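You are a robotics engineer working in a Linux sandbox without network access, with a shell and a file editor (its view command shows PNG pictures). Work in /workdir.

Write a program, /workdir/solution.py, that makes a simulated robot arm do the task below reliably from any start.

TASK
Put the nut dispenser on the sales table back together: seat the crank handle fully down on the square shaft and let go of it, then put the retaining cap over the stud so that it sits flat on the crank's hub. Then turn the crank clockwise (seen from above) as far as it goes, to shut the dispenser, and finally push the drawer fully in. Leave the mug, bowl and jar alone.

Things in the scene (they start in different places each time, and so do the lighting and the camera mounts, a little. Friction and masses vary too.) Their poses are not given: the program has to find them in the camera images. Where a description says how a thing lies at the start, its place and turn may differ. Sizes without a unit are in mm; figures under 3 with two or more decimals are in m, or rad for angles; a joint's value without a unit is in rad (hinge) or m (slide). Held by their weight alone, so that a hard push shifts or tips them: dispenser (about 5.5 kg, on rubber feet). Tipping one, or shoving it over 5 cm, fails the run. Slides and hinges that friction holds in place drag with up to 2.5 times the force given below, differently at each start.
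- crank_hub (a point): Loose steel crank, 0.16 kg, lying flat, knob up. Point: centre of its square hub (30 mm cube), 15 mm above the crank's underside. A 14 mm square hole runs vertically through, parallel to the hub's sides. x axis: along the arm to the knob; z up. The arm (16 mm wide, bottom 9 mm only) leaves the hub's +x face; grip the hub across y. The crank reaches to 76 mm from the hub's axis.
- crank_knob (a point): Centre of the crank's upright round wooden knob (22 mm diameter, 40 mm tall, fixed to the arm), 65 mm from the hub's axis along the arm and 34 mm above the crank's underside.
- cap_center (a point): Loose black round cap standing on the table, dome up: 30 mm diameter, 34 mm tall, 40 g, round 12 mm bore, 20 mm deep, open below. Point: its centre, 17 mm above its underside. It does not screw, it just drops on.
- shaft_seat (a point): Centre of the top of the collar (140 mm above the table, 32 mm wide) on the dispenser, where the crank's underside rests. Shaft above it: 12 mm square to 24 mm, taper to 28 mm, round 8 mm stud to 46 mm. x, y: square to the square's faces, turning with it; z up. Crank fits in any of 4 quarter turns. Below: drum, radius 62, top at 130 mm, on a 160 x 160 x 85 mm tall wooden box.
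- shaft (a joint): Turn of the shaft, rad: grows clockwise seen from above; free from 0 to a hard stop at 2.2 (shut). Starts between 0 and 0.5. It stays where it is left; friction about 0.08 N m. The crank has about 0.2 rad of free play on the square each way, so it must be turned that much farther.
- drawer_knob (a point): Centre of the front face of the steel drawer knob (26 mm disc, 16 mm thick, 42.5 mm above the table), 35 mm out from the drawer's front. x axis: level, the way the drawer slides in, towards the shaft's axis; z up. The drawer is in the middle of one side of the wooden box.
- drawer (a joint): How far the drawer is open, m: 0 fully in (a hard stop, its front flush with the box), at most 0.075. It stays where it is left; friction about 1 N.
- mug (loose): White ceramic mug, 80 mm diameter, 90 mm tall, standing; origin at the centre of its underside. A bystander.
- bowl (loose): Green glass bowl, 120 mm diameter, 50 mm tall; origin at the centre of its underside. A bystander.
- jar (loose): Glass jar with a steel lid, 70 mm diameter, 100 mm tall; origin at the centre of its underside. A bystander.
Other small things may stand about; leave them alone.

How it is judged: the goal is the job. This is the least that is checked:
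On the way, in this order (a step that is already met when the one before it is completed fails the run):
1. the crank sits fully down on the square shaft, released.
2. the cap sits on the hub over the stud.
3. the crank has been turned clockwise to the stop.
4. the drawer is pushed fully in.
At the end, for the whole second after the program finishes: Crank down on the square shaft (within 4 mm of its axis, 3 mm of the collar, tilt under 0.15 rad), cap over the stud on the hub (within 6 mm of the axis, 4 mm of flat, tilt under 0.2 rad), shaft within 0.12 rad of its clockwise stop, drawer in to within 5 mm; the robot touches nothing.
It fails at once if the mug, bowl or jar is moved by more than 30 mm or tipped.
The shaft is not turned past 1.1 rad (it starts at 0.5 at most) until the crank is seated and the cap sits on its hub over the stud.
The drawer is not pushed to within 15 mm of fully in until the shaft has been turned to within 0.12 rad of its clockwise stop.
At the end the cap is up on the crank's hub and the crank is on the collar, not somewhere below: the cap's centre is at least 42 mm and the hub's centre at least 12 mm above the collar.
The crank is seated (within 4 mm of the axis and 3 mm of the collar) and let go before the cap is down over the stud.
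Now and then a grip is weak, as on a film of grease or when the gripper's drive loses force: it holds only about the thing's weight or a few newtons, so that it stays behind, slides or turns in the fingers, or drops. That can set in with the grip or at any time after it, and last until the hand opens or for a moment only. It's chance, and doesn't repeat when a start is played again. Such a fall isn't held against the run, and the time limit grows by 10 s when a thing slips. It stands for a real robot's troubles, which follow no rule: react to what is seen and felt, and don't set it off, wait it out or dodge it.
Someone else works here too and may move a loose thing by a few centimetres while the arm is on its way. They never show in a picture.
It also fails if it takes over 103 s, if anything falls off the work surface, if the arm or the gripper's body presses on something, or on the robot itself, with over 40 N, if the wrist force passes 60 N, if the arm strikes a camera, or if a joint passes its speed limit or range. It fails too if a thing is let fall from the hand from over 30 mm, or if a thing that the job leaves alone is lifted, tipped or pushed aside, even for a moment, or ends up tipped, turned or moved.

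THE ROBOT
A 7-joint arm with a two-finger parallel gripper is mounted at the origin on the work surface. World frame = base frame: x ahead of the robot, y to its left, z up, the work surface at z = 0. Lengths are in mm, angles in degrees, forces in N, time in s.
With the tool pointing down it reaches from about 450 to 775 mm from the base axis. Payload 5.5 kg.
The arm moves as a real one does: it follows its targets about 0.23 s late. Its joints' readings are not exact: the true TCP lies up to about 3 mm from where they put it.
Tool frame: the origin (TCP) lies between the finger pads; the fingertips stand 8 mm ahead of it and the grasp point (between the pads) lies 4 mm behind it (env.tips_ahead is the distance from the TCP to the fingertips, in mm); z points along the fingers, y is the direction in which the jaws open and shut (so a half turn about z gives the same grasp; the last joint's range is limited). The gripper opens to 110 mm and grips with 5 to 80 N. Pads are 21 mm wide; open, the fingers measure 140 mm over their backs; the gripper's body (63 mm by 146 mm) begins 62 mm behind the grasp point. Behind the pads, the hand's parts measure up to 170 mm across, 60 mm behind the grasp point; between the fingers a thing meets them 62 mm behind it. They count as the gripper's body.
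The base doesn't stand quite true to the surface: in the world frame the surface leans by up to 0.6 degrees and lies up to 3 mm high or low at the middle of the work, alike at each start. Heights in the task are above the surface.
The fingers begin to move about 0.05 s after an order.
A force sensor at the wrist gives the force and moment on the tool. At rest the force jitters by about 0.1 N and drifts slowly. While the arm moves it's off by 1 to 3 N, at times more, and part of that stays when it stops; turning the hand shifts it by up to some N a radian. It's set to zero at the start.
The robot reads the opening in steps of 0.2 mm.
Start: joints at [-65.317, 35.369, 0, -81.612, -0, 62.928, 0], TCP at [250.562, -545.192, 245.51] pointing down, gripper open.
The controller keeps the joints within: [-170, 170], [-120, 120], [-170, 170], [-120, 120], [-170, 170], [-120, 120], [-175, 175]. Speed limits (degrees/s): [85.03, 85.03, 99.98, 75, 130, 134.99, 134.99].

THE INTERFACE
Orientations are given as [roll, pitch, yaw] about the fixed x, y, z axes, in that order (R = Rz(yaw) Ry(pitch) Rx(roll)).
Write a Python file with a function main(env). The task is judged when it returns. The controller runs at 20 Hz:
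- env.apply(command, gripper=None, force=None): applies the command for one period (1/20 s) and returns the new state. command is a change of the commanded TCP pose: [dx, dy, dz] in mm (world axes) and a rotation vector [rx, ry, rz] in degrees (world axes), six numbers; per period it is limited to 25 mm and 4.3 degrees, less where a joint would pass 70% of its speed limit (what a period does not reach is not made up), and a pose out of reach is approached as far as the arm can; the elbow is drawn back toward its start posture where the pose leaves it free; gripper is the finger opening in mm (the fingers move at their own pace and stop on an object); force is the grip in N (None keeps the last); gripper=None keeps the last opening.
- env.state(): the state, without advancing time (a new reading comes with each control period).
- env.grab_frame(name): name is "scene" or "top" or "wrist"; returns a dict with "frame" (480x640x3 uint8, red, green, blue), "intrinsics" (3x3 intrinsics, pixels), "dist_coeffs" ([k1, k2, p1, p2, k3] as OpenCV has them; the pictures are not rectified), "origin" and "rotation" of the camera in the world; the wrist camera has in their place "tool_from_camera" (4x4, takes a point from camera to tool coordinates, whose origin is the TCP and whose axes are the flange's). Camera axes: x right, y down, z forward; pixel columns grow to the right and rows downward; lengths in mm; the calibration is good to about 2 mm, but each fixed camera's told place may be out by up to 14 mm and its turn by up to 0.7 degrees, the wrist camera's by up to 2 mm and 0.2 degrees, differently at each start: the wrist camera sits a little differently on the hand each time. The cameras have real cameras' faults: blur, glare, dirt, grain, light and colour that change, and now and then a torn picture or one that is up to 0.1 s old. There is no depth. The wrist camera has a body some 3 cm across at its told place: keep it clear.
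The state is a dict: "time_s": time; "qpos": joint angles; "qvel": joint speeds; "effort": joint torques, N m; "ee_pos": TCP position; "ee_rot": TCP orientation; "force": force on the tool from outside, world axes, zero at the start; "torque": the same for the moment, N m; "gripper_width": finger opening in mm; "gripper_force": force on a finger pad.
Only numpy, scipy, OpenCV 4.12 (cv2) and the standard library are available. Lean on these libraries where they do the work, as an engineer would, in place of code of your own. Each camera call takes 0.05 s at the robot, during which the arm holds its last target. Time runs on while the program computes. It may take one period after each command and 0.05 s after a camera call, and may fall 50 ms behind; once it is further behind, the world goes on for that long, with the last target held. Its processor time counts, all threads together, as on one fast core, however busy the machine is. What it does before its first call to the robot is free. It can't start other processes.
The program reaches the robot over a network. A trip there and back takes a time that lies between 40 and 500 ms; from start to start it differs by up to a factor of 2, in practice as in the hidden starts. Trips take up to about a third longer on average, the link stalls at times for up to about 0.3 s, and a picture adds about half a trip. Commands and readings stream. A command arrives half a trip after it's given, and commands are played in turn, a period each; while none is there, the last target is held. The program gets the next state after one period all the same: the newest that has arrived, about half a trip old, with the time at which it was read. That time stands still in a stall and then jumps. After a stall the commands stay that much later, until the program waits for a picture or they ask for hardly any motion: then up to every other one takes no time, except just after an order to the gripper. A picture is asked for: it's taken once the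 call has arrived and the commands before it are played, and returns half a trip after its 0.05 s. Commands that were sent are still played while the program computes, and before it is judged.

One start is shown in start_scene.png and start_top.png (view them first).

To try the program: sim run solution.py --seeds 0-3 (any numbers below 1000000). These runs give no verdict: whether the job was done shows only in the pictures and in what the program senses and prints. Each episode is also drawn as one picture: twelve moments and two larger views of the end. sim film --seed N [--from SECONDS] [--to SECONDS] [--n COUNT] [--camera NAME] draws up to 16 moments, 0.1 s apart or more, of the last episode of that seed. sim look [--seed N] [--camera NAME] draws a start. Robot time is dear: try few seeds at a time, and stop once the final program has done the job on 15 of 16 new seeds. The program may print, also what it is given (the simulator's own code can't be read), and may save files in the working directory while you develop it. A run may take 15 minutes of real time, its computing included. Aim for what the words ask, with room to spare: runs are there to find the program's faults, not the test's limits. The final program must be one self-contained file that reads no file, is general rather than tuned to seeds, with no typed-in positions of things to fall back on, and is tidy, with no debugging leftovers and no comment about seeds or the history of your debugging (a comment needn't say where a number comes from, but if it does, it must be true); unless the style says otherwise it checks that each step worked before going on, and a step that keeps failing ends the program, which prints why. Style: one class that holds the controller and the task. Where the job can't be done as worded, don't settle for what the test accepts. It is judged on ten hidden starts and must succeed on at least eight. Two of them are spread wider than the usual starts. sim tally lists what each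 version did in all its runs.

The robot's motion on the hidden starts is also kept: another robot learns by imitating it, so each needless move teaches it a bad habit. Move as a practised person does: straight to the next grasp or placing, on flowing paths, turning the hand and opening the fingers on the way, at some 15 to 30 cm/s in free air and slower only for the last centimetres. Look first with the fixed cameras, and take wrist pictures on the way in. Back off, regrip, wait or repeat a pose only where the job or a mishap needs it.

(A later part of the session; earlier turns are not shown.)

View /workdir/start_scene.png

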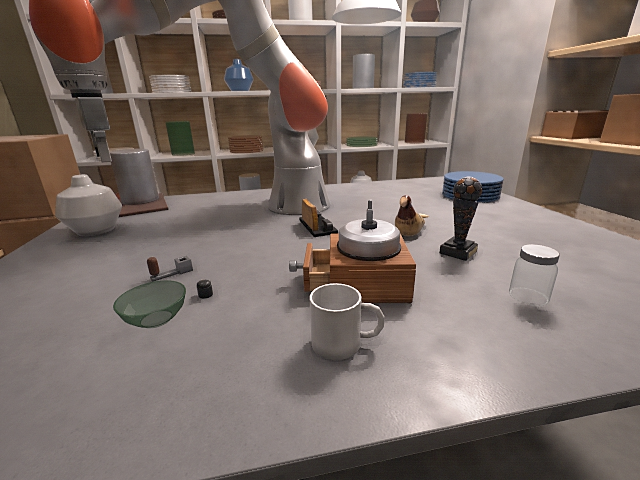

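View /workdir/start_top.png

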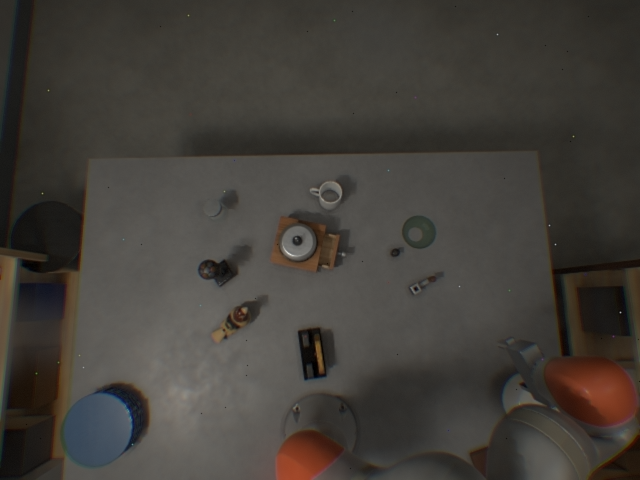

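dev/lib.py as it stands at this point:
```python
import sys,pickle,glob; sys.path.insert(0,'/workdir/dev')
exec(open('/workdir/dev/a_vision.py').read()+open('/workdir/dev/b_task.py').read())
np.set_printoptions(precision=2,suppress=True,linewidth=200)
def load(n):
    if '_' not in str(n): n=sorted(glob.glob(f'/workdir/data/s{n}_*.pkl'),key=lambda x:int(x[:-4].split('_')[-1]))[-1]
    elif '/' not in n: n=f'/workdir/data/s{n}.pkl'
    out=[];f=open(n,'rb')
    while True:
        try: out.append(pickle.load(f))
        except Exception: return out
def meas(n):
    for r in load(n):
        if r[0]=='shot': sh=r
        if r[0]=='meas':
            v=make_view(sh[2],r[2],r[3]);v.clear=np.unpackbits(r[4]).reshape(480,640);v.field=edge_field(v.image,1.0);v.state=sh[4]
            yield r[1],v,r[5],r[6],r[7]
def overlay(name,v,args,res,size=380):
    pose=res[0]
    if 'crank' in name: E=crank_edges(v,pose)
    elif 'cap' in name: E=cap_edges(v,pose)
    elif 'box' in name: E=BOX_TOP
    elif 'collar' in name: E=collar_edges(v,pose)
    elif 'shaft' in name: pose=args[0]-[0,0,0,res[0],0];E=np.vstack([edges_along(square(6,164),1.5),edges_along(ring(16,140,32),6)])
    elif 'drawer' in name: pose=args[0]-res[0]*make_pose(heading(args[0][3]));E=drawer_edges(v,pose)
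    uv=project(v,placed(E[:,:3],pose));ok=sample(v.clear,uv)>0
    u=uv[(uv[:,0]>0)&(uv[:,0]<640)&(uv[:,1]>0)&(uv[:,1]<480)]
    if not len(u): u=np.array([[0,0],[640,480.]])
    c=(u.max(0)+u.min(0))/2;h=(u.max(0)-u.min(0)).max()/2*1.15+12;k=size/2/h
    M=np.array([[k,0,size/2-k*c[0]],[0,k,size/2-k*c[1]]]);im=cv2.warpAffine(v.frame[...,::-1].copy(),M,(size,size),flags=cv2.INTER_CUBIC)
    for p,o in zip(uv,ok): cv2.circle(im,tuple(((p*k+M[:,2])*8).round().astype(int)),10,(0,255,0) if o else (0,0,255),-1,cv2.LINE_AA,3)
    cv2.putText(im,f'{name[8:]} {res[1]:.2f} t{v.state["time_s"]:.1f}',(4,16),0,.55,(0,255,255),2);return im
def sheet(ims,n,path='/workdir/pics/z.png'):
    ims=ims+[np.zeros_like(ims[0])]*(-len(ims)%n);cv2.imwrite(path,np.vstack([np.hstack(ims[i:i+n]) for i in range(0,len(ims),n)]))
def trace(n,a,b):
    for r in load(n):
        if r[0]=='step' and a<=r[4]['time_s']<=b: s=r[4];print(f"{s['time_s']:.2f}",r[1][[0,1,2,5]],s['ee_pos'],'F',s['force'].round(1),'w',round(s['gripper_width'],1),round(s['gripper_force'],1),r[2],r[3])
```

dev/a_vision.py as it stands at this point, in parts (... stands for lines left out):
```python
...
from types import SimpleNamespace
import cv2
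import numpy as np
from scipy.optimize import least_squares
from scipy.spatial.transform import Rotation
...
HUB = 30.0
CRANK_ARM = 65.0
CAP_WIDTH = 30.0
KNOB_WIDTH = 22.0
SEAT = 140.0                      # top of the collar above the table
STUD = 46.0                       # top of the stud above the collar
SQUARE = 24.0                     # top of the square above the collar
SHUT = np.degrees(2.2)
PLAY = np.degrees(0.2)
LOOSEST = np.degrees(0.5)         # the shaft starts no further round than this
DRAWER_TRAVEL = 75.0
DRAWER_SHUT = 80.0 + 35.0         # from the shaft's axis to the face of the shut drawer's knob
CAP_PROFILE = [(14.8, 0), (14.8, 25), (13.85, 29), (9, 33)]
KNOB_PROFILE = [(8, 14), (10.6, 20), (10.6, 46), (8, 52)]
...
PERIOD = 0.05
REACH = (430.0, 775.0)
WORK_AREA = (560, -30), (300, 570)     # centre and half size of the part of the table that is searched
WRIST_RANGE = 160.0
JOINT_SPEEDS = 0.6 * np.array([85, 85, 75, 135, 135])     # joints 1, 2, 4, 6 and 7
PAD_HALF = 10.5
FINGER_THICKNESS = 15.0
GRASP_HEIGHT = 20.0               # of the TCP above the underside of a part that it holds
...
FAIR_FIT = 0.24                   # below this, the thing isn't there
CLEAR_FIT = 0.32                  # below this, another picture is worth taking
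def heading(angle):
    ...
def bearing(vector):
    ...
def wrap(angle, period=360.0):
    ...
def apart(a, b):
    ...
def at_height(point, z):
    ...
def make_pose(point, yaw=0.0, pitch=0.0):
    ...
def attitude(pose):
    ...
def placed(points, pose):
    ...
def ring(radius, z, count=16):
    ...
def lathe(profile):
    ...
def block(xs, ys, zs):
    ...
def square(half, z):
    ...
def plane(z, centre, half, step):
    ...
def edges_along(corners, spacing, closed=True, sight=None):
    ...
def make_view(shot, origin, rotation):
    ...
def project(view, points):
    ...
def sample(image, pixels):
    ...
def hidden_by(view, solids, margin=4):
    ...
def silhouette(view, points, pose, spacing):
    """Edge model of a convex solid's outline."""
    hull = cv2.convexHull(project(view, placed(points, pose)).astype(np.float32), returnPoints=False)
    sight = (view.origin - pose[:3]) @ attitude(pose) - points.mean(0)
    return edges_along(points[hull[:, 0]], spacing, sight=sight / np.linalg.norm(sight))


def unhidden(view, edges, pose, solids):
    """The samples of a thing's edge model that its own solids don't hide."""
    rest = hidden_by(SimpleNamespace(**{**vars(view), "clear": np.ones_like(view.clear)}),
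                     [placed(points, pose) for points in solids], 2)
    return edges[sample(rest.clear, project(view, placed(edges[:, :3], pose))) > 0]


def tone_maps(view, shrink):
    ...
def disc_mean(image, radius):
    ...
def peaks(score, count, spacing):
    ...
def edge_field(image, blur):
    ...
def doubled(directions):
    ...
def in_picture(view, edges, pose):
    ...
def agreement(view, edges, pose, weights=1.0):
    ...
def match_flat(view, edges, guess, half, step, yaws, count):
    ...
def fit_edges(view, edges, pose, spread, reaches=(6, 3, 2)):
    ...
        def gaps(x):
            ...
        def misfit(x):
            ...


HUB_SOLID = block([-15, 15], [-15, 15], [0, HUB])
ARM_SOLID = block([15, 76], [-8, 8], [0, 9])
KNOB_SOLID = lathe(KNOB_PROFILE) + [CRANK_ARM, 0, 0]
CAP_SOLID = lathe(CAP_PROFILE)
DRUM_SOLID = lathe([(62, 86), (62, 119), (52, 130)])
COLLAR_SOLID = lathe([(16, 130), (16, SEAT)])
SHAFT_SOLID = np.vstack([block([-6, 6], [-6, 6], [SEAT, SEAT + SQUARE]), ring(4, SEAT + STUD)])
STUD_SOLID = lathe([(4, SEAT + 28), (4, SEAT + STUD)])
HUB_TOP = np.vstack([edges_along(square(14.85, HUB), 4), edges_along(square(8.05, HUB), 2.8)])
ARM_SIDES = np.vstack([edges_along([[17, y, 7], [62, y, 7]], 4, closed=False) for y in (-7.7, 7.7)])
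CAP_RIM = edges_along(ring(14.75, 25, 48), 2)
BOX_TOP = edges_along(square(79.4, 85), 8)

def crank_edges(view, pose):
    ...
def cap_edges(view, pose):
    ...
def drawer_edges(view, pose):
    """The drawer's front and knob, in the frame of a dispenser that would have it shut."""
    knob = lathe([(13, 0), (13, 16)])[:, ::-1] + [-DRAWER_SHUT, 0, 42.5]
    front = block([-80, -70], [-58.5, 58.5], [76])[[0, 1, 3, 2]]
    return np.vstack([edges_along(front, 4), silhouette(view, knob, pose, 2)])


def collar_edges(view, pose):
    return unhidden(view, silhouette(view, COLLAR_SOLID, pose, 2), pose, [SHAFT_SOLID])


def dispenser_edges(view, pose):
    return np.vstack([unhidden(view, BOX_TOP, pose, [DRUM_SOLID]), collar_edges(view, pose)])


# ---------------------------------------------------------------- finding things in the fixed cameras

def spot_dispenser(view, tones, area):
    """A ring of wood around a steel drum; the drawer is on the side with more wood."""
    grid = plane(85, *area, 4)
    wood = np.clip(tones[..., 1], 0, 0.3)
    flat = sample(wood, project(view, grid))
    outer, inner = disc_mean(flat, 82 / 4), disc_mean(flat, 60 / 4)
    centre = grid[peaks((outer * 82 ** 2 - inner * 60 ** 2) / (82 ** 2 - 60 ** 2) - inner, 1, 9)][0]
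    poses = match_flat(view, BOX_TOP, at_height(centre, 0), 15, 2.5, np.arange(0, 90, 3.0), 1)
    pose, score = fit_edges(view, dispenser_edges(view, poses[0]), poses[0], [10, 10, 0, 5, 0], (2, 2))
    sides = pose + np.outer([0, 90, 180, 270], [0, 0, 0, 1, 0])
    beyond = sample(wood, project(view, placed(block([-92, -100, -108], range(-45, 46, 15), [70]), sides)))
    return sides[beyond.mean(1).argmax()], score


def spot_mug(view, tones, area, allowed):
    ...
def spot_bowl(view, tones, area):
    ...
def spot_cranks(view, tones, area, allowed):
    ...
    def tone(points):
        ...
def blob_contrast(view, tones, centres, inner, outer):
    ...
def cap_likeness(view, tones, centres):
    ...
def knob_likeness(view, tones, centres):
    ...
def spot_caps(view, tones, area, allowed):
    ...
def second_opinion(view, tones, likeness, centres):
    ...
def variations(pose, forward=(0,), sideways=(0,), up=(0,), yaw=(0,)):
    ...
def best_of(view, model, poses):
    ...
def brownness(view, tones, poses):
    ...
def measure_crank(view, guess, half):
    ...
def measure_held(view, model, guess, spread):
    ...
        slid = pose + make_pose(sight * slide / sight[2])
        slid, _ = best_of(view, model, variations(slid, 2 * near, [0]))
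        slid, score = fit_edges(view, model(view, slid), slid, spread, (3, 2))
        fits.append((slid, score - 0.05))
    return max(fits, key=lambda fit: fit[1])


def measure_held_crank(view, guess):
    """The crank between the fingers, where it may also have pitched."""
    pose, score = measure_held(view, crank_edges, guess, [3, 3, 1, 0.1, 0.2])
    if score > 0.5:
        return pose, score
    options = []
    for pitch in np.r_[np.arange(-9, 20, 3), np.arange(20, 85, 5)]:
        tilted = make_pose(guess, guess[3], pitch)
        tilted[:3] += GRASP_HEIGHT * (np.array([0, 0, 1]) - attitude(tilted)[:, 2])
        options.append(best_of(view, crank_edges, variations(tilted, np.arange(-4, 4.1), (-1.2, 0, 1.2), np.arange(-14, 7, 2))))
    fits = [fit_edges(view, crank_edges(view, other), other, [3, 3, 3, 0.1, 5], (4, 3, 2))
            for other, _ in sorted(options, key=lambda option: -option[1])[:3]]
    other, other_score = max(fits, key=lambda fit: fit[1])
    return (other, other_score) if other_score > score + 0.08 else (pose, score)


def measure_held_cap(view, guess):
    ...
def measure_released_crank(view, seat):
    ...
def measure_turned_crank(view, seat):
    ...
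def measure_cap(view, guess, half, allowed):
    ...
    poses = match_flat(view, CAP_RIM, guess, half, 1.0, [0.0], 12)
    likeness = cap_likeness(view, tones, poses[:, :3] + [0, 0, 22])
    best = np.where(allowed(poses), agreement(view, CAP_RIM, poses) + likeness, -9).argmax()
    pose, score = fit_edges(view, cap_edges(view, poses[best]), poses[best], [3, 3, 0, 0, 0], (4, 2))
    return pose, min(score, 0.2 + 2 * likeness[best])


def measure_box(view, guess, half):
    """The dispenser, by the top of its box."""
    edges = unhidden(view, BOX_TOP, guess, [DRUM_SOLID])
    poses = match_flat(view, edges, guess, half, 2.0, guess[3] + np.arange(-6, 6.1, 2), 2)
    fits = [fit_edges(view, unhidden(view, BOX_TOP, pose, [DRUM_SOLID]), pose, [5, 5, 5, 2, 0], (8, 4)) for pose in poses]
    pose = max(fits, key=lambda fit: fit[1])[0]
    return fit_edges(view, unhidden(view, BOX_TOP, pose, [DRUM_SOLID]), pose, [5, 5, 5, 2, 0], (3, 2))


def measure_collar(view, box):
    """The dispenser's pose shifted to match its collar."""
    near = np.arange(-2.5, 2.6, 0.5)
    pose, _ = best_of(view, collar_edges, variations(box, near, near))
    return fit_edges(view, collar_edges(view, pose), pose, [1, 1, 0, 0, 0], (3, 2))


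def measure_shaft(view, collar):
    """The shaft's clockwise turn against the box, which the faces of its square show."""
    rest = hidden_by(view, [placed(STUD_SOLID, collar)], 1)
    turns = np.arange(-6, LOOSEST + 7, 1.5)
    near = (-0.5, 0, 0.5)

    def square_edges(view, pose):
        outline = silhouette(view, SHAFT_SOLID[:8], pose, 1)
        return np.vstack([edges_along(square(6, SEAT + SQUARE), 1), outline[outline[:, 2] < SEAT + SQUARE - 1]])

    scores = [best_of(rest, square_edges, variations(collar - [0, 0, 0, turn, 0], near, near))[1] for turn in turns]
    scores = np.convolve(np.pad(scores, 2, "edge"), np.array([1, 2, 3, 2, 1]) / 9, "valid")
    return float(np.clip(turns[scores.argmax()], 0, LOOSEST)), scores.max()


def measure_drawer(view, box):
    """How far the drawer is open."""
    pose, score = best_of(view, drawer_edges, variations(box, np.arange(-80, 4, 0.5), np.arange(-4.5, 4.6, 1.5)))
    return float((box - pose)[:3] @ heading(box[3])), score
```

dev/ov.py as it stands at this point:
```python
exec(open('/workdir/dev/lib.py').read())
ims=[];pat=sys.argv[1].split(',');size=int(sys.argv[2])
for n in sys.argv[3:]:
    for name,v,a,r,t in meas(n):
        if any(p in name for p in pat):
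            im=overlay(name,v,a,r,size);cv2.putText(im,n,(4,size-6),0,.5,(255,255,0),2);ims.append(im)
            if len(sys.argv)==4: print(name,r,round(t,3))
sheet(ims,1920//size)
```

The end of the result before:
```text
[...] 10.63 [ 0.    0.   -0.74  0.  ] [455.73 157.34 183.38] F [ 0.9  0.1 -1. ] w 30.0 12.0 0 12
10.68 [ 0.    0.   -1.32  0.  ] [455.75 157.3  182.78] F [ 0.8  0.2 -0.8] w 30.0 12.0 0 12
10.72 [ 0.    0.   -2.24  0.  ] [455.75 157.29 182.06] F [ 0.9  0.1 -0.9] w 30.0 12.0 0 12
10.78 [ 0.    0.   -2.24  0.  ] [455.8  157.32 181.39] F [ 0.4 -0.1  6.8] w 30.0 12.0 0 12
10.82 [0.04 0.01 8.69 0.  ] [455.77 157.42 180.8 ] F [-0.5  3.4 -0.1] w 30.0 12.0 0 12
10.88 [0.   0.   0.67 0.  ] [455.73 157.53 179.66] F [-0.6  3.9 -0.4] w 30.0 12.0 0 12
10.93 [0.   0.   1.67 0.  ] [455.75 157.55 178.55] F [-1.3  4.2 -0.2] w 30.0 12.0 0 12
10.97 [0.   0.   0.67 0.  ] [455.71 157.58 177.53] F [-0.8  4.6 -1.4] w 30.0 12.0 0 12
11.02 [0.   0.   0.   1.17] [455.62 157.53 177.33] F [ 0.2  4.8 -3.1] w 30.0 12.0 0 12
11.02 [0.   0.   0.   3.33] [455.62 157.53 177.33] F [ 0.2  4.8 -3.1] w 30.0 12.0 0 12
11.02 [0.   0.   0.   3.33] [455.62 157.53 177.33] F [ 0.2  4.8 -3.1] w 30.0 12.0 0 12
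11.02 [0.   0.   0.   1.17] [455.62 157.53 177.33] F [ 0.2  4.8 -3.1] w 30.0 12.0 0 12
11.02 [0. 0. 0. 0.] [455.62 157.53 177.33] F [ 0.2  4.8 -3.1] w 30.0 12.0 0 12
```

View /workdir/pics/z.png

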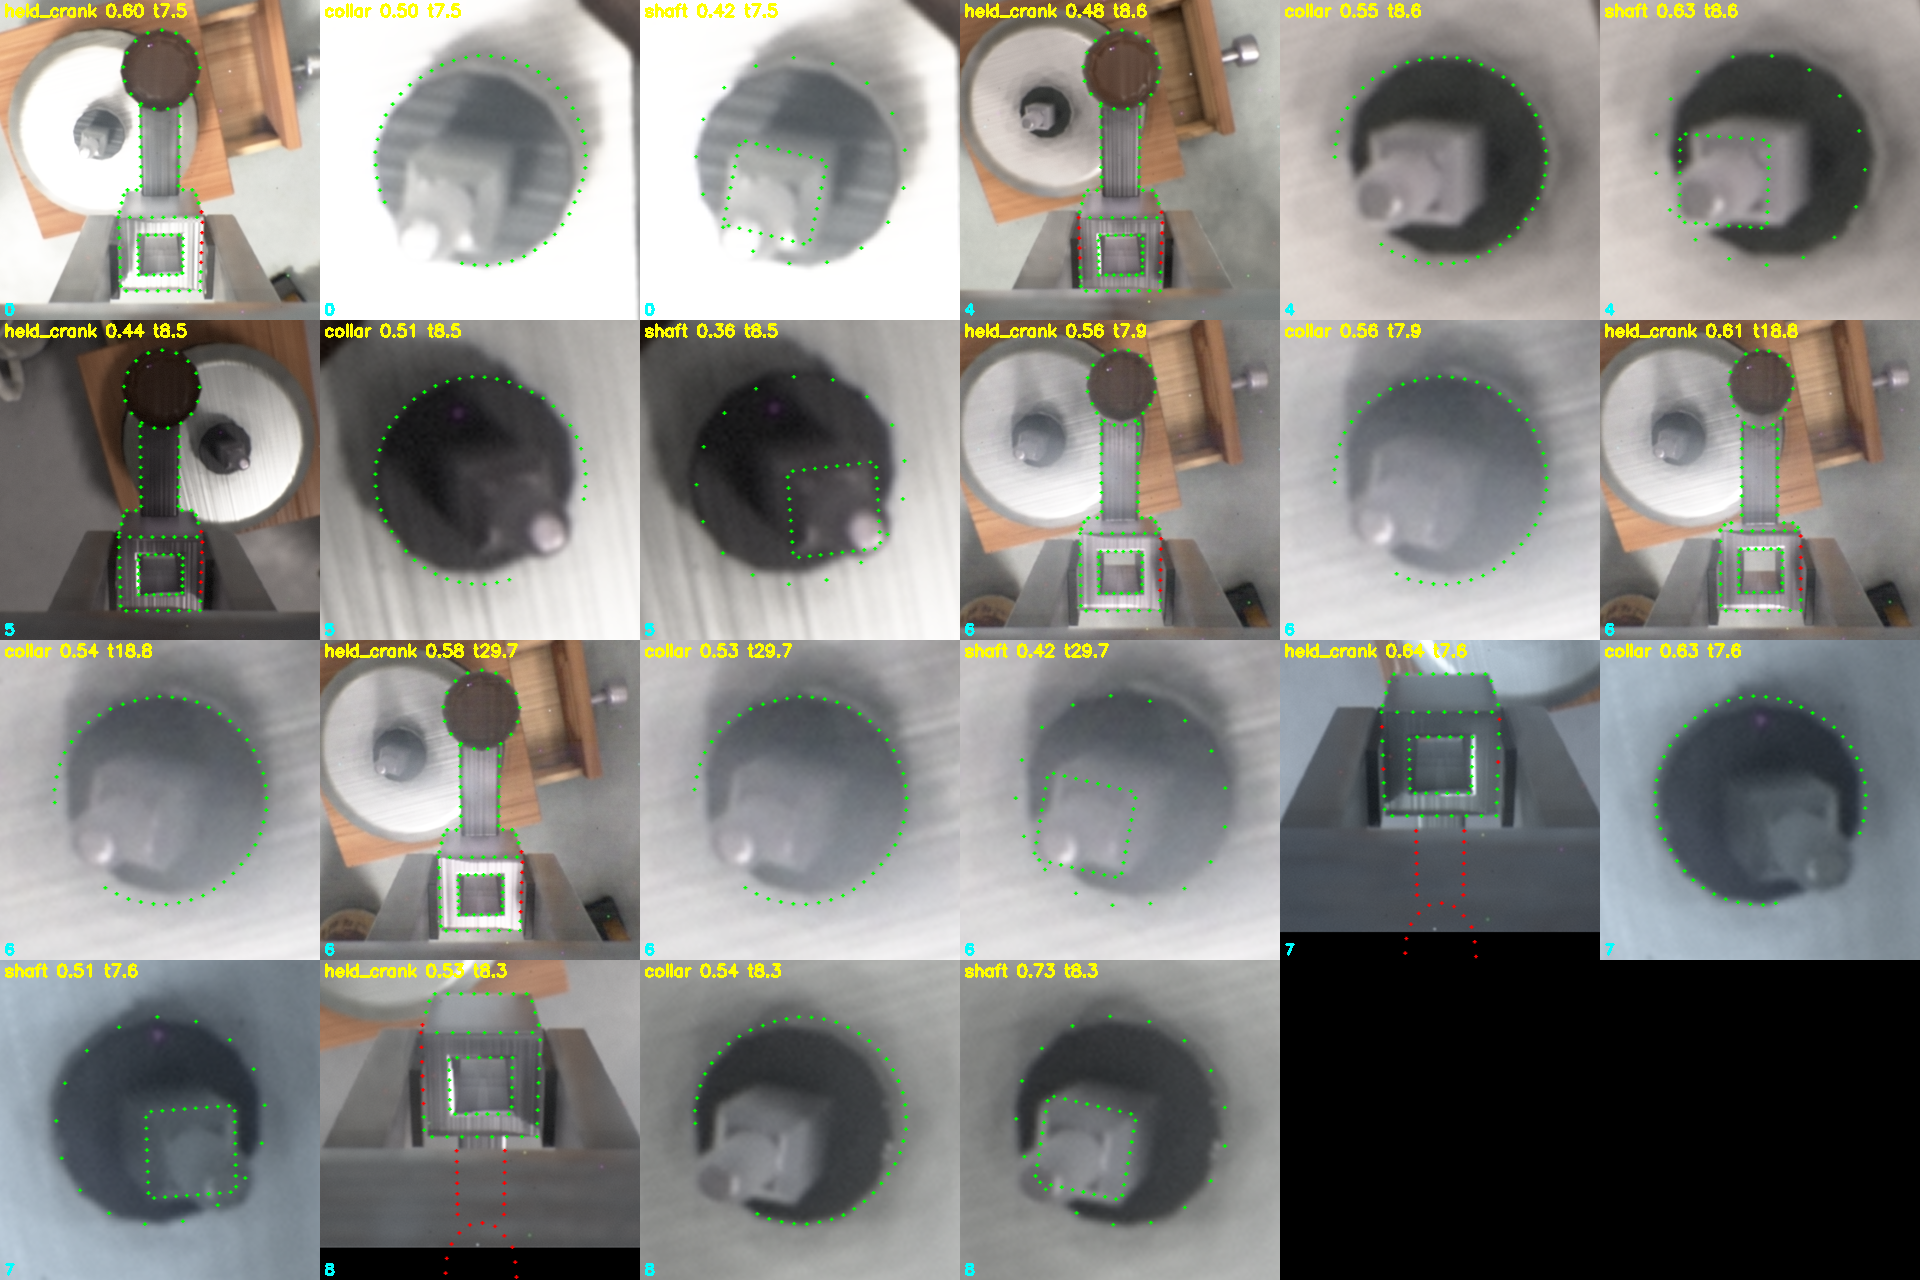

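```bash
cd /workdir; python3 - <<'E'
s=open('/workdir/dev/a_vision.py').read()
def rep(a,b):
    global s
    assert a in s,a
    s=s.replace(a,b)
a=s.index('def collar_edges');b=s.index('# ---------------------------------------------------------------- finding things in the fixed')
s=s[:a]+'''def collar_edges(view, pose):
    """The collar's rim, but for the side facing the camera, where its flank mirrors the drum."""
    toward = ((view.origin - pose[:3]) @ attitude(pose))[:2]
    rim = COLLAR_RIM[COLLAR_RIM[:, :2] @ toward < 8 * np.linalg.norm(toward)]
    return unhidden(view, rim, pose, [SHAFT_SOLID])


def shaft_edges(view, pose):
    outline = silhouette(view, SQUARE_SOLID, pose, 1)
    square_edges = np.vstack([edges_along(square(6, SEAT + SQUARE), 1), outline[outline[:, 2] < SEAT + SQUARE - 1]])
    return np.vstack([unhidden(view, square_edges, pose, [STUD_SOLID], 1), collar_edges(view, pose)])


'''+s[b:]
rep("def unhidden(view, edges, pose, solids):","def unhidden(view, edges, pose, solids, margin=2):")
rep("for points in solids], 2)","for points in solids], margin)")
rep("COLLAR_SOLID = lathe([(16, 130), (16, SEAT)])\n","SQUARE_SOLID = block([-6, 6], [-6, 6], [SEAT, SEAT + SQUARE])\n")
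rep("np.vstack([block([-6, 6], [-6, 6], [SEAT, SEAT + SQUARE]), ring(4, SEAT + STUD)])","np.vstack([SQUARE_SOLID, ring(4, SEAT + STUD)])")
rep("BOX_TOP =","COLLAR_RIM = edges_along(ring(15.7, SEAT - 0.5, 64), 1.2)\nBOX_TOP =")
rep("fit_edges(view, dispenser_edges(view, poses[0]), poses[0]","fit_edges(view, BOX_TOP, poses[0]")
a=s.index('def measure_collar');b=s.index('def measure_drawer')
s=s[:a]+'''def measure_shaft(view, box):
    """The dispenser's pose shifted to match its collar and shaft, and turned to match the square."""
    near = np.arange(-2, 2.1, 0.5)
    collar, _ = best_of(view, collar_edges, variations(box, near, near))
    collar, _ = fit_edges(view, collar_edges(view, collar), collar, [1, 1, 0, 0, 0], (3, 2))
    options = [best_of(view, shaft_edges, variations(collar - [0, 0, 0, turn, 0], near[3:6], near[3:6]))
               for turn in np.arange(-4, LOOSEST + 5, 2)]
    scores = np.convolve(np.pad([score for _, score in options], 2, "edge"), [1, 2, 3, 2, 1], "valid")
    pose = options[scores.argmax()][0]
    return fit_edges(view, shaft_edges(view, pose), pose, [1, 1, 0, 3, 0], (2, 2))


'''+s[b:]
open('/workdir/dev/a_vision.py','w').write(s)
s=open('/workdir/dev/lib.py').read()
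a=s.index("    elif 'shaft' in name");b=s.index("    elif 'drawer'")
s=s[:a]+"    elif 'shaft' in name: E=shaft_edges(v,pose)\n"+s[b:]
open('/workdir/dev/lib.py','w').write(s)
E
cat > dev/t6.py <<'E'
exec(open('/workdir/dev/lib.py').read())
import time
ims=[]
for n in sys.argv[1:]:
    rel=[r[0] for name,v,a,r,t in meas(n) if 'released' in name];prev=None
    for name,v,a,r,t in meas(n):
        if name=='measure_box' and prev=='measure_held_crank':
            t=time.time();q=measure_shaft(v,r[0]);t=time.time()-t
            print(n,'lean',(q[0]-r[0])[:2],'turn',(r[0]-q[0])[3].round(1),round(q[1],2),'released-shaft',(rel[-1]-q[0])[:2] if rel else '',round(t,2))
            im=overlay('measure_shaft',v,a,q,320);cv2.putText(im,n,(4,314),0,.5,(255,255,0),2);ims.append(im)
        prev=name
for n in sys.argv[1:]:
    for name,v,a,r,t in meas(n):
        if name=='measure_drawer' and v.origin[2]<800 and n in('8','4','5'): ims.append(overlay(name,v,a,r,320))
sheet(ims,6)
E
OMP_NUM_THREADS=1 python3 dev/t6.py 0_2 0_3 1 2 3 4 5 6 7 8; python3 - <<'E'
exec(open('/workdir/dev/lib.py').read())
for r in load(6):
    if r[0]=='step' and (4.2<r[4]['time_s']<7.8) and round(r[4]['time_s']*20)%2==0: s=r[4];print(round(s['time_s'],2),s['ee_pos'].round(1),s['force'].round(1),s['torque'].round(3),round(s['gripper_width'],1),round(s['gripper_force'],1))
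E
sim tally | tail -20
```

View /workdir/pics/z.png

```text
0_2 lean [-0.7  -0.59] turn 24.5 0.47 released-shaft [-0.83  0.16] 0.06
4.22 [ 414.8 -338.1   25.5] [-0.6  0.3 -0.6] [0.   0.02 0.01] 47.9 0.0
4.28 [ 414.8 -338.    23.5] [-0.6  0.5 -0.4] [0.   0.01 0.02] 47.9 0.0
4.38 [ 414.9 -337.9   21.9] [-0.6  0.4 -0.1] [0.   0.02 0.01] 47.9 0.0
4.48 [ 414.9 -337.9   21.1] [-0.7 -0.1 -0.1] [-0.    0.03  0.01] 46.4 0.0
4.69 [ 414.9 -337.9   20.8] [-2.4  1.1 10.7] [0.28 0.34 0.02] 29.8 30.0
4.72 [ 415.  -337.9   20.8] [-2.5  1.2 11.1] [0.29 0.36 0.01] 29.8 30.0
4.78 [ 415.  -337.9   20.8] [-2.1  0.8  9.3] [0.23 0.3  0.02] 29.8 30.0
4.89 [ 414.8 -337.8   21.9] [-0.4  0.1 -3.2] [0.   0.04 0.01] 29.8 30.0
4.98 [ 414.8 -337.8   26.9] [-0.6 -0.2 -4.3] [0.   0.04 0.01] 29.8 30.0
5.19 [ 415.1 -338.1   61.1] [-1.  -0.2 -3.3] [0.01 0.03 0.01] 29.8 30.0
5.28 [ 415.4 -338.3   83.1] [-0.5  0.4 -3. ] [-0.03  0.04  0.02] 29.8 30.0
5.38 [ 416.  -336.6  108.8] [ 0.3 -1.7 -2.2] [-0.1   0.06  0.01] 29.8 30.0
5.49 [ 417.9 -328.4  135.4] [ 0.  -3.2  0.5] [-0.14  0.06  0.01] 29.8 30.0
5.58 [ 420.9 -314.7  153.5] [-0.4 -2.5  1.2] [-0.12  0.05  0.01] 29.8 30.0
5.62 [ 422.7 -306.6  159.8] [-0.9 -1.2  0.9] [-0.08  0.06  0.01] 29.8 30.0
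5.68 [ 425.5 -294.   166.7] [-1.3 -0.7  0.6] [-0.06  0.04  0.01] 29.8 30.0
5.78 [ 430.6 -269.9  174.9] [-2.3 -0.8 -0.4] [-0.02  0.04  0.01] 29.8 30.0
5.99 [ 442.1 -215.8  185.1] [-0.9  1.2 -1.4] [0.   0.03 0.01] 29.8 30.0
6.08 [ 447.2 -191.4  188.6] [-1.6 -0.8  0.7] [0.01 0.02 0.01] 29.8 30.0
6.18 [ 452.9 -164.7  192.2] [-1.5 -0.1 -1.2] [0.01 0.04 0.01] 29.8 30.0
6.28 [ 458.6 -138.1  195.7] [-0.5 -0.2  0.2] [0.01 0.03 0.02] 29.8 30.0
6.38 [ 464.1 -111.3  199.2] [-1.1  0.7 -1.2] [0.01 0.03 0.01] 29.8 30.0
6.48 [469.8 -84.6 202.6] [-0.9  0.8 -2.6] [0.01 0.03 0.01] 29.8 30.0
6.52 [471.6 -75.6 203.7] [-1.3  0.2 -2.4] [0.   0.04 0.01] 29.8 30.0
6.58 [475.4 -57.8 206. ] [-0.9 -0.8 -2.1] [0.01 0.04 0.01] 29.8 30.0
6.68 [481.1 -31.1 209.5] [-3.2  0.7 -2. ] [0.06 0.35 0.01] 29.8 30.0
6.72 [483.4 -20.  210.9] [-0.2  1.2 -1.7] [0.02 0.02 0.01] 29.8 30.0
6.81 [488.1   2.3 213.8] [ 0.5 -0.1  0.2] [0.01 0.03 0.01] 29.8 30.0
6.88 [492.3  22.4 216.4] [-0.4 -0.9 -1.8] [0.02 0.03 0.01] 29.8 30.0
6.98 [497.7  48.1 219.7] [ 0.1  1.  -1.1] [0.09 0.01 0.01] 29.8 30.0
7.03 [499.6  57.7 220.9] [-0.8  1.9 -1.4] [0.13 0.   0.02] 29.8 30.0
7.18 [504.3  83.3 224.2] [ 0.2  1.8 -1.7] [0.15 0.01 0.01] 29.8 30.0
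7.28 [505.5  90.7 225.1] [-0.3  0.8 -1.4] [0.08 0.01 0.01] 29.8 30.0
7.38 [506.1  94.2 225.6] [-0.5  0.4 -1.5] [0.04 0.03 0.01] 29.8 30.0
7.49 [506.3  95.8 225.8] [-0.5 -0.  -1.9] [0.02 0.03 0.01] 29.8 30.0
7.53 [506.3  96.1 225.8] [-0.6 -0.1 -1.9] [0.02 0.03 0.01] 29.8 30.0
7.67 [506.4  96.7 225.9] [-0.5 -0.1 -1.7] [0.02 0.03 0.01] 29.8 30.0
version 1, dev/probe0.py: 2 runs, on seeds 0-1; peak wrist force 0 N, highest fall 0 mm, largest shift of a thing to be left alone 0 mm
version 2, dev/p1.py: 1 runs, on seeds 0; peak wrist force 60 N, highest fall 0 mm, largest shift of a thing to be left alone 0 mm
version 3, dev/p1.py: 1 runs, on seeds 0; peak wrist force 27 N, highest fall 0 mm, largest shift of a thing to be left alone 0 mm
version 4, dev/probe0.py: 24 runs, on seeds 8-9,11-12,18,20,22,31,39,58,60,64-66,68,72,75-76,79,81,83,89,95,97; peak wrist force 0 N, highest fall 0 mm, largest shift of a thing to be left alone 0 mm
version 5, dev/run.py: 1 runs, on seeds 0; peak wrist force 24 N, highest fall 8 mm, largest shift of a thing to be left alone 0 mm
version 6, dev/run.py: 3 runs, on seeds 1-3; peak wrist force 24 N, highest fall 0 mm, largest shift of a thing to be left alone 0 mm
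version 7, dev/run.py: 4 runs, on seeds 0-3; peak wrist force 62 N, highest fall 10 mm, largest shift of a thing to be left alone 0 mm
version 8, dev/run.py: 6 runs, on seeds 0,4-8; peak wrist force 25 N, highest fall 0 mm, largest shift of a thing to be left alone 0 mm
The program as it stands hasn't run.
Traceback (most recent call last):
  File "/workdir/dev/t6.py", line 5, in <module>
    rel=[r[0] for name,v,a,r,t in meas(n) if 'released' in name];prev=None
                                  ~~~~^^^
  File "<string>", line 12, in meas
  File "<string>", line 7, in load
FileNotFoundError: [Errno 2] No such file or directory: '/workdir/data/s0_3.pkl'
```

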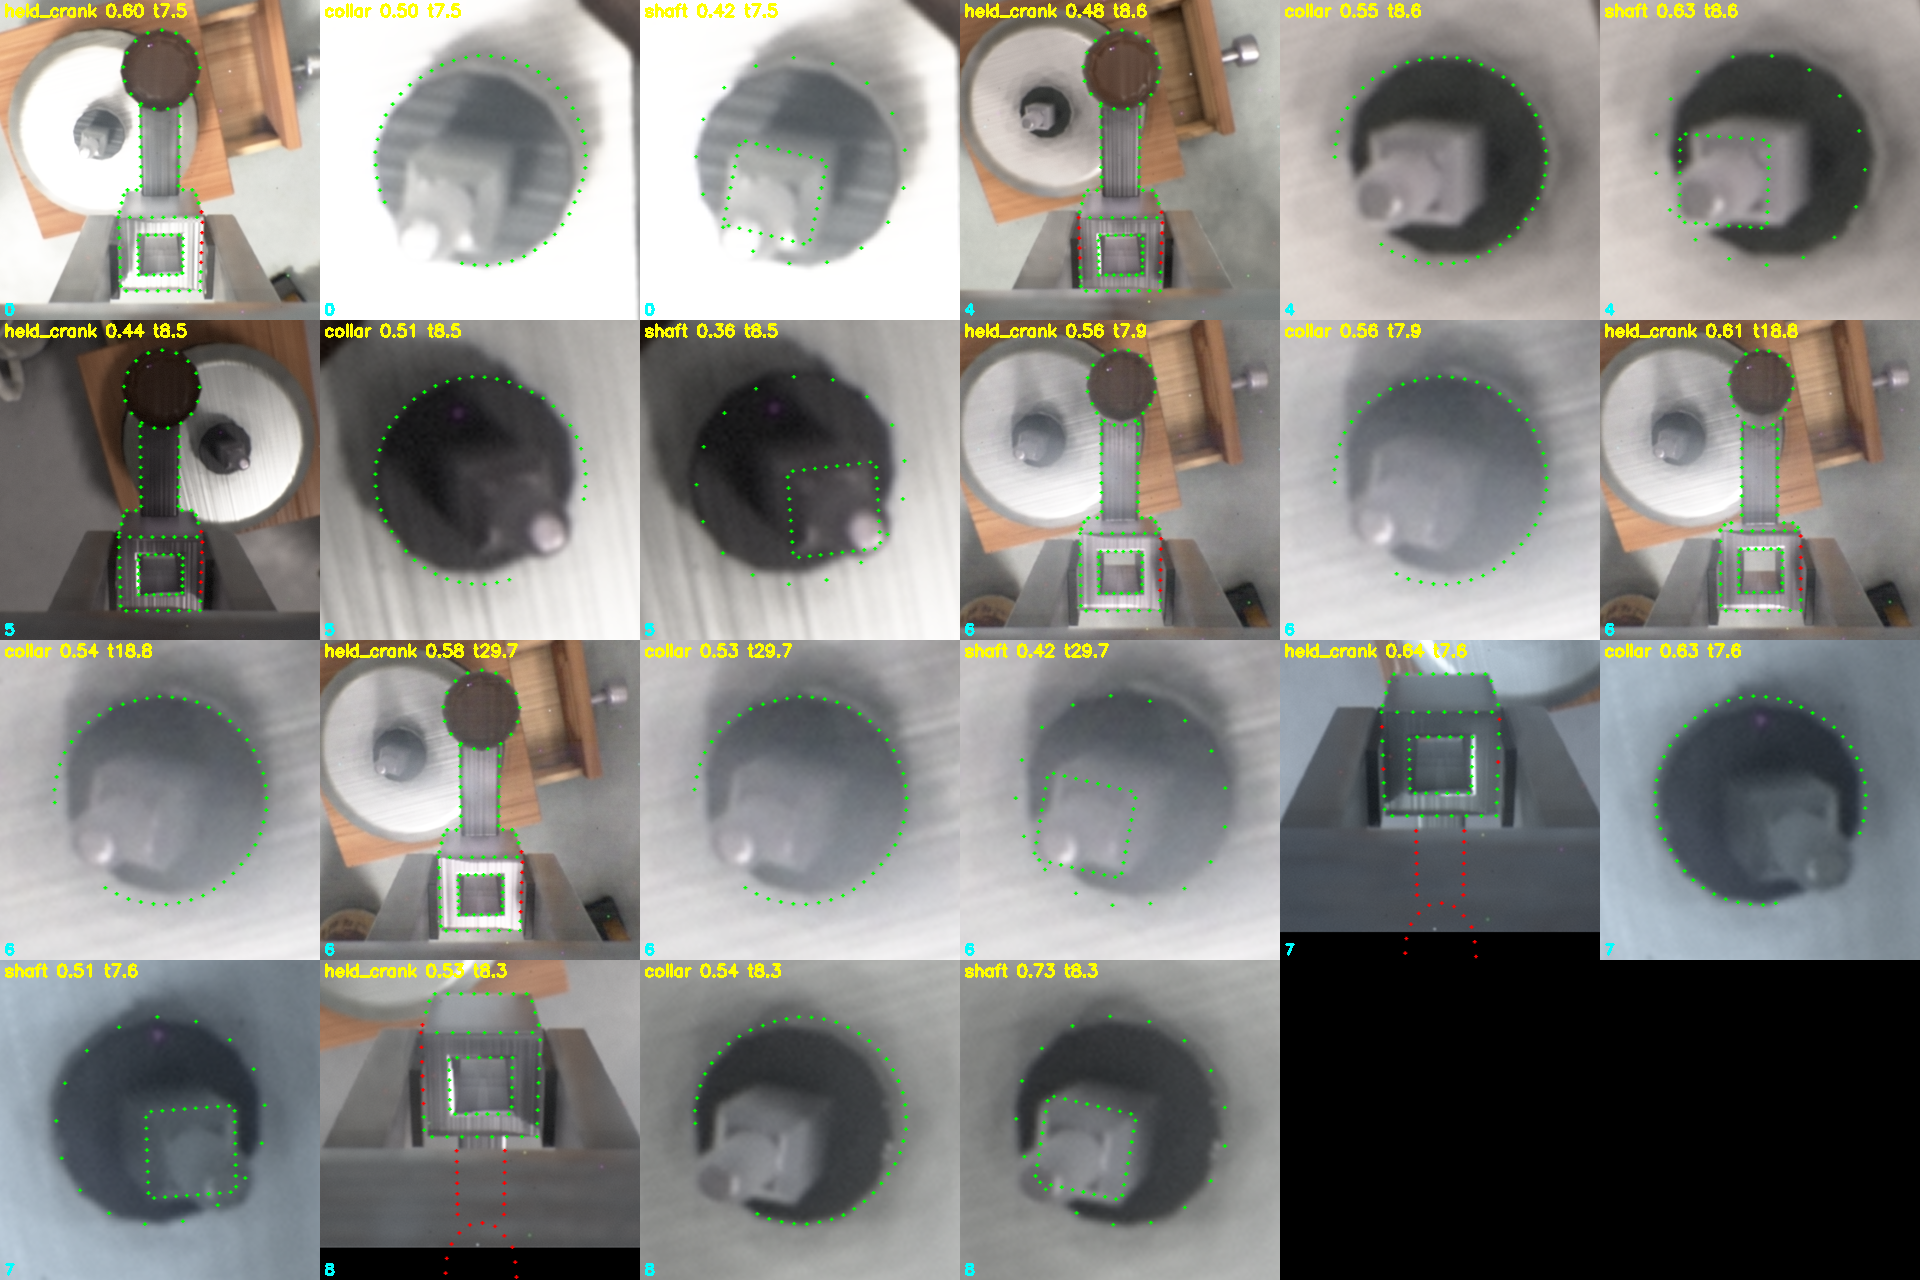

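```bash
cd /workdir; rm pics/z.png; OMP_NUM_THREADS=1 python3 dev/t6.py 0_1 0_2 1 2 3 4 5 6 7 8; python3 - <<'E'
exec(open('/workdir/dev/lib.py').read())
for n in '012345678':
  S=[r[4] for r in load(n) if r[0]=='step']
  for a,b,c in zip(S,S[1:],S[2:]):
    d=np.linalg.norm(b['torque']-(a['torque']+c['torque'])/2)
    if d>.1 and np.linalg.norm(c['ee_pos']-a['ee_pos'])>8: print(n,round(b['time_s'],2),b['ee_pos'].round(0),b['force'].round(1),b['torque'],round(b['gripper_width'],1),b['qpos'].round(0))
E
sim film --seed 6 --from 6.2 --to 7.3 --n 12 --camera wrist
```

View /workdir/pics/z.png

```text
0_1 lean [-0.67 -0.57] turn 23.0 0.49 released-shaft [ 1.08 -2.6 ] 0.05
0_2 lean [-0.7  -0.59] turn 24.5 0.47 released-shaft [-0.83  0.16] 0.05
1 lean [-0.18 -0.18] turn 10.4 0.64 released-shaft [ 0.4  -0.87] 0.05
2 lean [-0.85  0.09] turn 23.0 0.47 released-shaft [-0.17 -0.1 ] 0.06
3 lean [-1.25  0.49] turn 3.0 0.58 released-shaft [ 0.24 -0.98] 0.04
4 lean [-0.58 -0.22] turn 23.3 0.55 released-shaft [-0.21  0.63] 0.05
5 lean [-0.52 -0.38] turn 1.1 0.43 released-shaft [-0.12 -0.94] 0.05
6 lean [-0.67  0.34] turn 29.5 0.49 released-shaft [-0.63  0.81] 0.04
6 lean [-0.51  0.14] turn 30.5 0.5 released-shaft [-0.74  1.11] 0.05
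6 lean [-0.68  0.13] turn 30.5 0.49 released-shaft [-0.68  0.79] 0.05
7 lean [-0.56 -0.27] turn 3.2 0.53 released-shaft [-0.19 -0.41] 0.05
8 lean [-0.74  0.56] turn 24.8 0.61 released-shaft [-0.03 -0.05] 0.06
0 25.78 [628.  22. 170.] [-0.1  1.1 -0.1] [ 0.03 -0.03  0.01] 27.1 [  3.  44.  -1. -79.   1.  57.  43.]
0 26.0 [616.  12. 170.] [ 0.2  2.2 -0.3] [ 0.51 -0.26  0.01] 27.1 [  4.  43.  -4. -81.   3.  56.  55.]
0 26.92 [552.   8. 170.] [ 4.5  1.1 -1.5] [ 0.2  -0.74  0.04] 27.1 [ 12.  37. -16. -94.  12.  51. 108.]
0 32.62 [ 530. -120.   54.] [ 0.4 -1.7 -0.5] [-0.08  0.01  0.01] 0.4 [-13.  46.  -0. -97.   0.  37.  93.]
0 32.67 [ 531. -115.   50.] [-0.6 -4.8  1.9] [-0.56  0.16  0.01] 0.4 [-12.  47.  -0. -97.   0.  36.  93.]
1 33.56 [675.  40.  50.] [-0.7  0.2 -1.3] [-0.04 -0.   -0.  ] 0.4 [  6.  60.  -5. -69.   6.  52.  76.]
1 33.6 [674.  45.  48.] [ 0.  -2.9  1.5] [-0.49 -0.06  0.02] 0.4 [  7.  60.  -5. -69.   6.  52.  77.]
2 27.02 [572. 156. 176.] [ 4.7  0.1 -0.2] [-0.14 -1.09 -0.04] 27.1 [  17.   40.   -2.  -86.    2.   54. -109.]
2 36.82 [495.  25.  51.] [ 0.2 -0.8 -1. ] [-0.06  0.02 -0.  ] 0.4 [  13.   44.  -13. -105.   16.   33.   93.]
2 36.87 [496.  30.  48.] [-0.1 -4.3  0.6] [-0.51  0.1  -0.02] 0.4 [  13.   44.  -12. -105.   16.   32.   93.]
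3 27.29 [448. 127. 176.] [ 1.8 -1.  -0.5] [-0.4  -0.41 -0.01] 27.1 [  16.   26.   -1. -109.    0.   45.  -55.]
3 35.52 [477.   6.  52.] [-0.1 -1.2 -1.5] [-0.07 -0.   -0.01] 0.4 [   8.   42.   -9. -109.   11.   30.   79.]
3 35.62 [477.  15.  47.] [-0.3 -4.1  2.1] [-0.53  0.01  0.02] 0.4 [   9.   42.   -8. -109.   11.   30.   80.]
4 37.08 [582. 194. 168.] [ 7.3  1.5 -0.9] [ 0.02 -0.93 -0.04] 27.1 [  20.   42.   -2.  -82.    1.   56. -111.]
4 37.27 [568. 185. 168.] [ 4.5 -0.6 -0. ] [-0.24 -0.91 -0.04] 27.1 [ 21.  41.  -5. -85.   4.  54. -99.]
4 37.48 [550. 180. 168.] [ 3.9 -1.9  0.3] [-0.45 -0.71 -0.05] 27.1 [ 24.  39.  -8. -89.   7.  53. -84.]
4 44.14 [499.  68.  52.] [ 0.6 -0.6 -0.9] [-0.05  0.02 -0.  ] 0.4 [  19.   45.  -15. -104.   19.   34.   99.]
4 44.18 [500.  71.  49.] [-0.5 -3.7  1.8] [-0.4   0.13  0.01] 0.4 [  19.   45.  -15. -104.   19.   34.   99.]
5 30.09 [640.  68. 168.] [ 0.3 -0.4  0.6] [-0.1  -0.03 -0.04] 27.1 [  6.  46.   1. -75.  -1.  59. -64.]
5 33.92 [636. 182. 202.] [-0.   0.9  0.9] [ 0.15 -0.01  0.02] 45.9 [ 22.  46. -11. -70.   9.  65.  80.]
5 34.18 [638. 134. 225.] [-0.2 -1.7  1. ] [-0.11 -0.02  0.01] 45.9 [ 19.  44. -12. -71.   9.  66.  82.]
5 36.52 [640. -50.  48.] [ 0.1 -1.1 -0.4] [-0.07 -0.02  0.03] 0.4 [ -0.  56.  -7. -77.   8.  48.  89.]
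5 36.57 [640. -45.  46.] [-0.4 -2.6  1.6] [-0.42  0.07  0.04] 0.4 [  0.  56.  -7. -77.   8.  47.  89.]
6 0.95 [ 253. -542.  243.] [-1.2 -0.3  0.2] [-0.08  0.07 -0.01] 52.2 [-65.  35.   0. -82.  -0.  63.  -0.]
6 1.22 [ 275. -515.  227.] [ 1.7  1.3 -0.6] [ 0.08 -0.06  0.01] 47.9 [-63.  35.   2. -86.  -1.  60.  -4.]
6 6.63 [478. -44. 208.] [-1.5 -1.3 -2.2] [0.   0.02 0.02] 29.8 [ -11.   25.    7. -106.   -4.   50.   16.]
6 6.68 [481. -31. 209.] [-3.2  0.7 -2. ] [0.06 0.35 0.01] 29.8 [  -9.   25.    7. -105.   -4.   50.   17.]
6 6.72 [483. -20. 211.] [-0.2  1.2 -1.7] [0.02 0.02 0.02] 29.8 [  -8.   25.    7. -105.   -4.   50.   19.]
6 17.28 [476. -55. 206.] [-1.2  2.6 -1.1] [ 0.22 -0.01  0.01] 29.8 [  -9.   25.    3. -106.   -2.   50.   13.]
6 20.15 [477. -63. 249.] [-0.3  0.9 -0.5] [0.04 0.02 0.02] 29.8 [  -7.   21.   -1. -103.    0.   55.   10.]
6 20.36 [ 467. -117.  245.] [-1.8 -2.7 -2.7] [-0.2   0.06  0.02] 29.8 [ -12.   22.   -2. -104.    1.   55.    3.]
6 45.45 [602.  86. 172.] [ 1.   0.7 -1.1] [ 0.02 -0.04  0.01] 27.1 [ 10.  42.  -3. -83.   2.  55.  51.]
6 45.51 [598.  82. 172.] [ 3.8  1.6 -0. ] [ 0.19 -0.53  0.01] 27.1 [ 10.  41.  -4. -84.   3.  55.  54.]
6 45.55 [596.  80. 172.] [3.6 1.8 1.3] [ 0.21 -0.75  0.  ] 27.1 [ 11.  41.  -5. -84.   4.  55.  57.]
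6 51.33 [543. -58.  54.] [-0.4 -1.5 -1.5] [-0.07  0.01  0.  ] 0.4 [ -6.  47.   0. -96.  -0.  37.  90.]
6 51.38 [544. -53.  51.] [-0.8 -5.8  2.5] [-0.77  0.18  0.02] 0.4 [ -6.  47.  -0. -96.  -0.  37.  90.]
6 51.42 [544. -47.  49.] [-0.5 -2.   1.3] [-0.38  0.05  0.02] 0.4 [ -5.  47.  -0. -96.   0.  37.  91.]
7 29.59 [ 515. -128.   52.] [-0.5 -2.  -1.1] [-0.07  0.01  0.  ] 0.4 [ -8.  46.  -8. -99.  10.  36.  79.]
7 29.63 [ 515. -124.   49.] [-1. -3.  0.] [-0.29  0.06  0.02] 0.4 [ -8.  46.  -8. -99.  10.  35.  80.]
8 28.01 [399. 188. 170.] [-0.5  1.1 -0.7] [-0.    0.04  0.01] 27.1 [  28.   24.   -3. -114.    2.   42.   51.]
8 29.06 [476. 219. 170.] [-2.6  5.3  0.8] [ 1.07  0.54 -0.07] 27.1 [ 39.  34. -19. -99.  14.  49. 122.]
8 29.15 [483. 216. 170.] [-2.5  6.2  2.2] [ 1.04  0.4  -0.08] 27.1 [ 39.  35. -20. -98.  15.  50. 128.]
8 31.36 [507. 198. 189.] [-0.2  3.1 -2.5] [ 0.3   0.14 -0.04] 45.9 [ 31.  34. -13. -95.   9.  52. 158.]
8 34.24 [483. -23.  45.] [-0.4  0.1 -0.7] [-0.02 -0.   -0.01] 0.4 [  -2.   43.   -1. -108.    1.   30.   79.]
8 34.29 [482. -17.  44.] [ 0.8 -9.5  1.7] [-1.79 -0.09  0.1 ] 0.4 [  -1.   43.   -1. -108.    1.   29.   80.]
8 34.34 [481. -10.  44.] [ 0.  -2.7  1.5] [-0.46  0.1   0.02] 0.4 [  -1.   43.   -1. -108.    1.   29.   81.]
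picture: /workdir/pics/part_0_6.png
```

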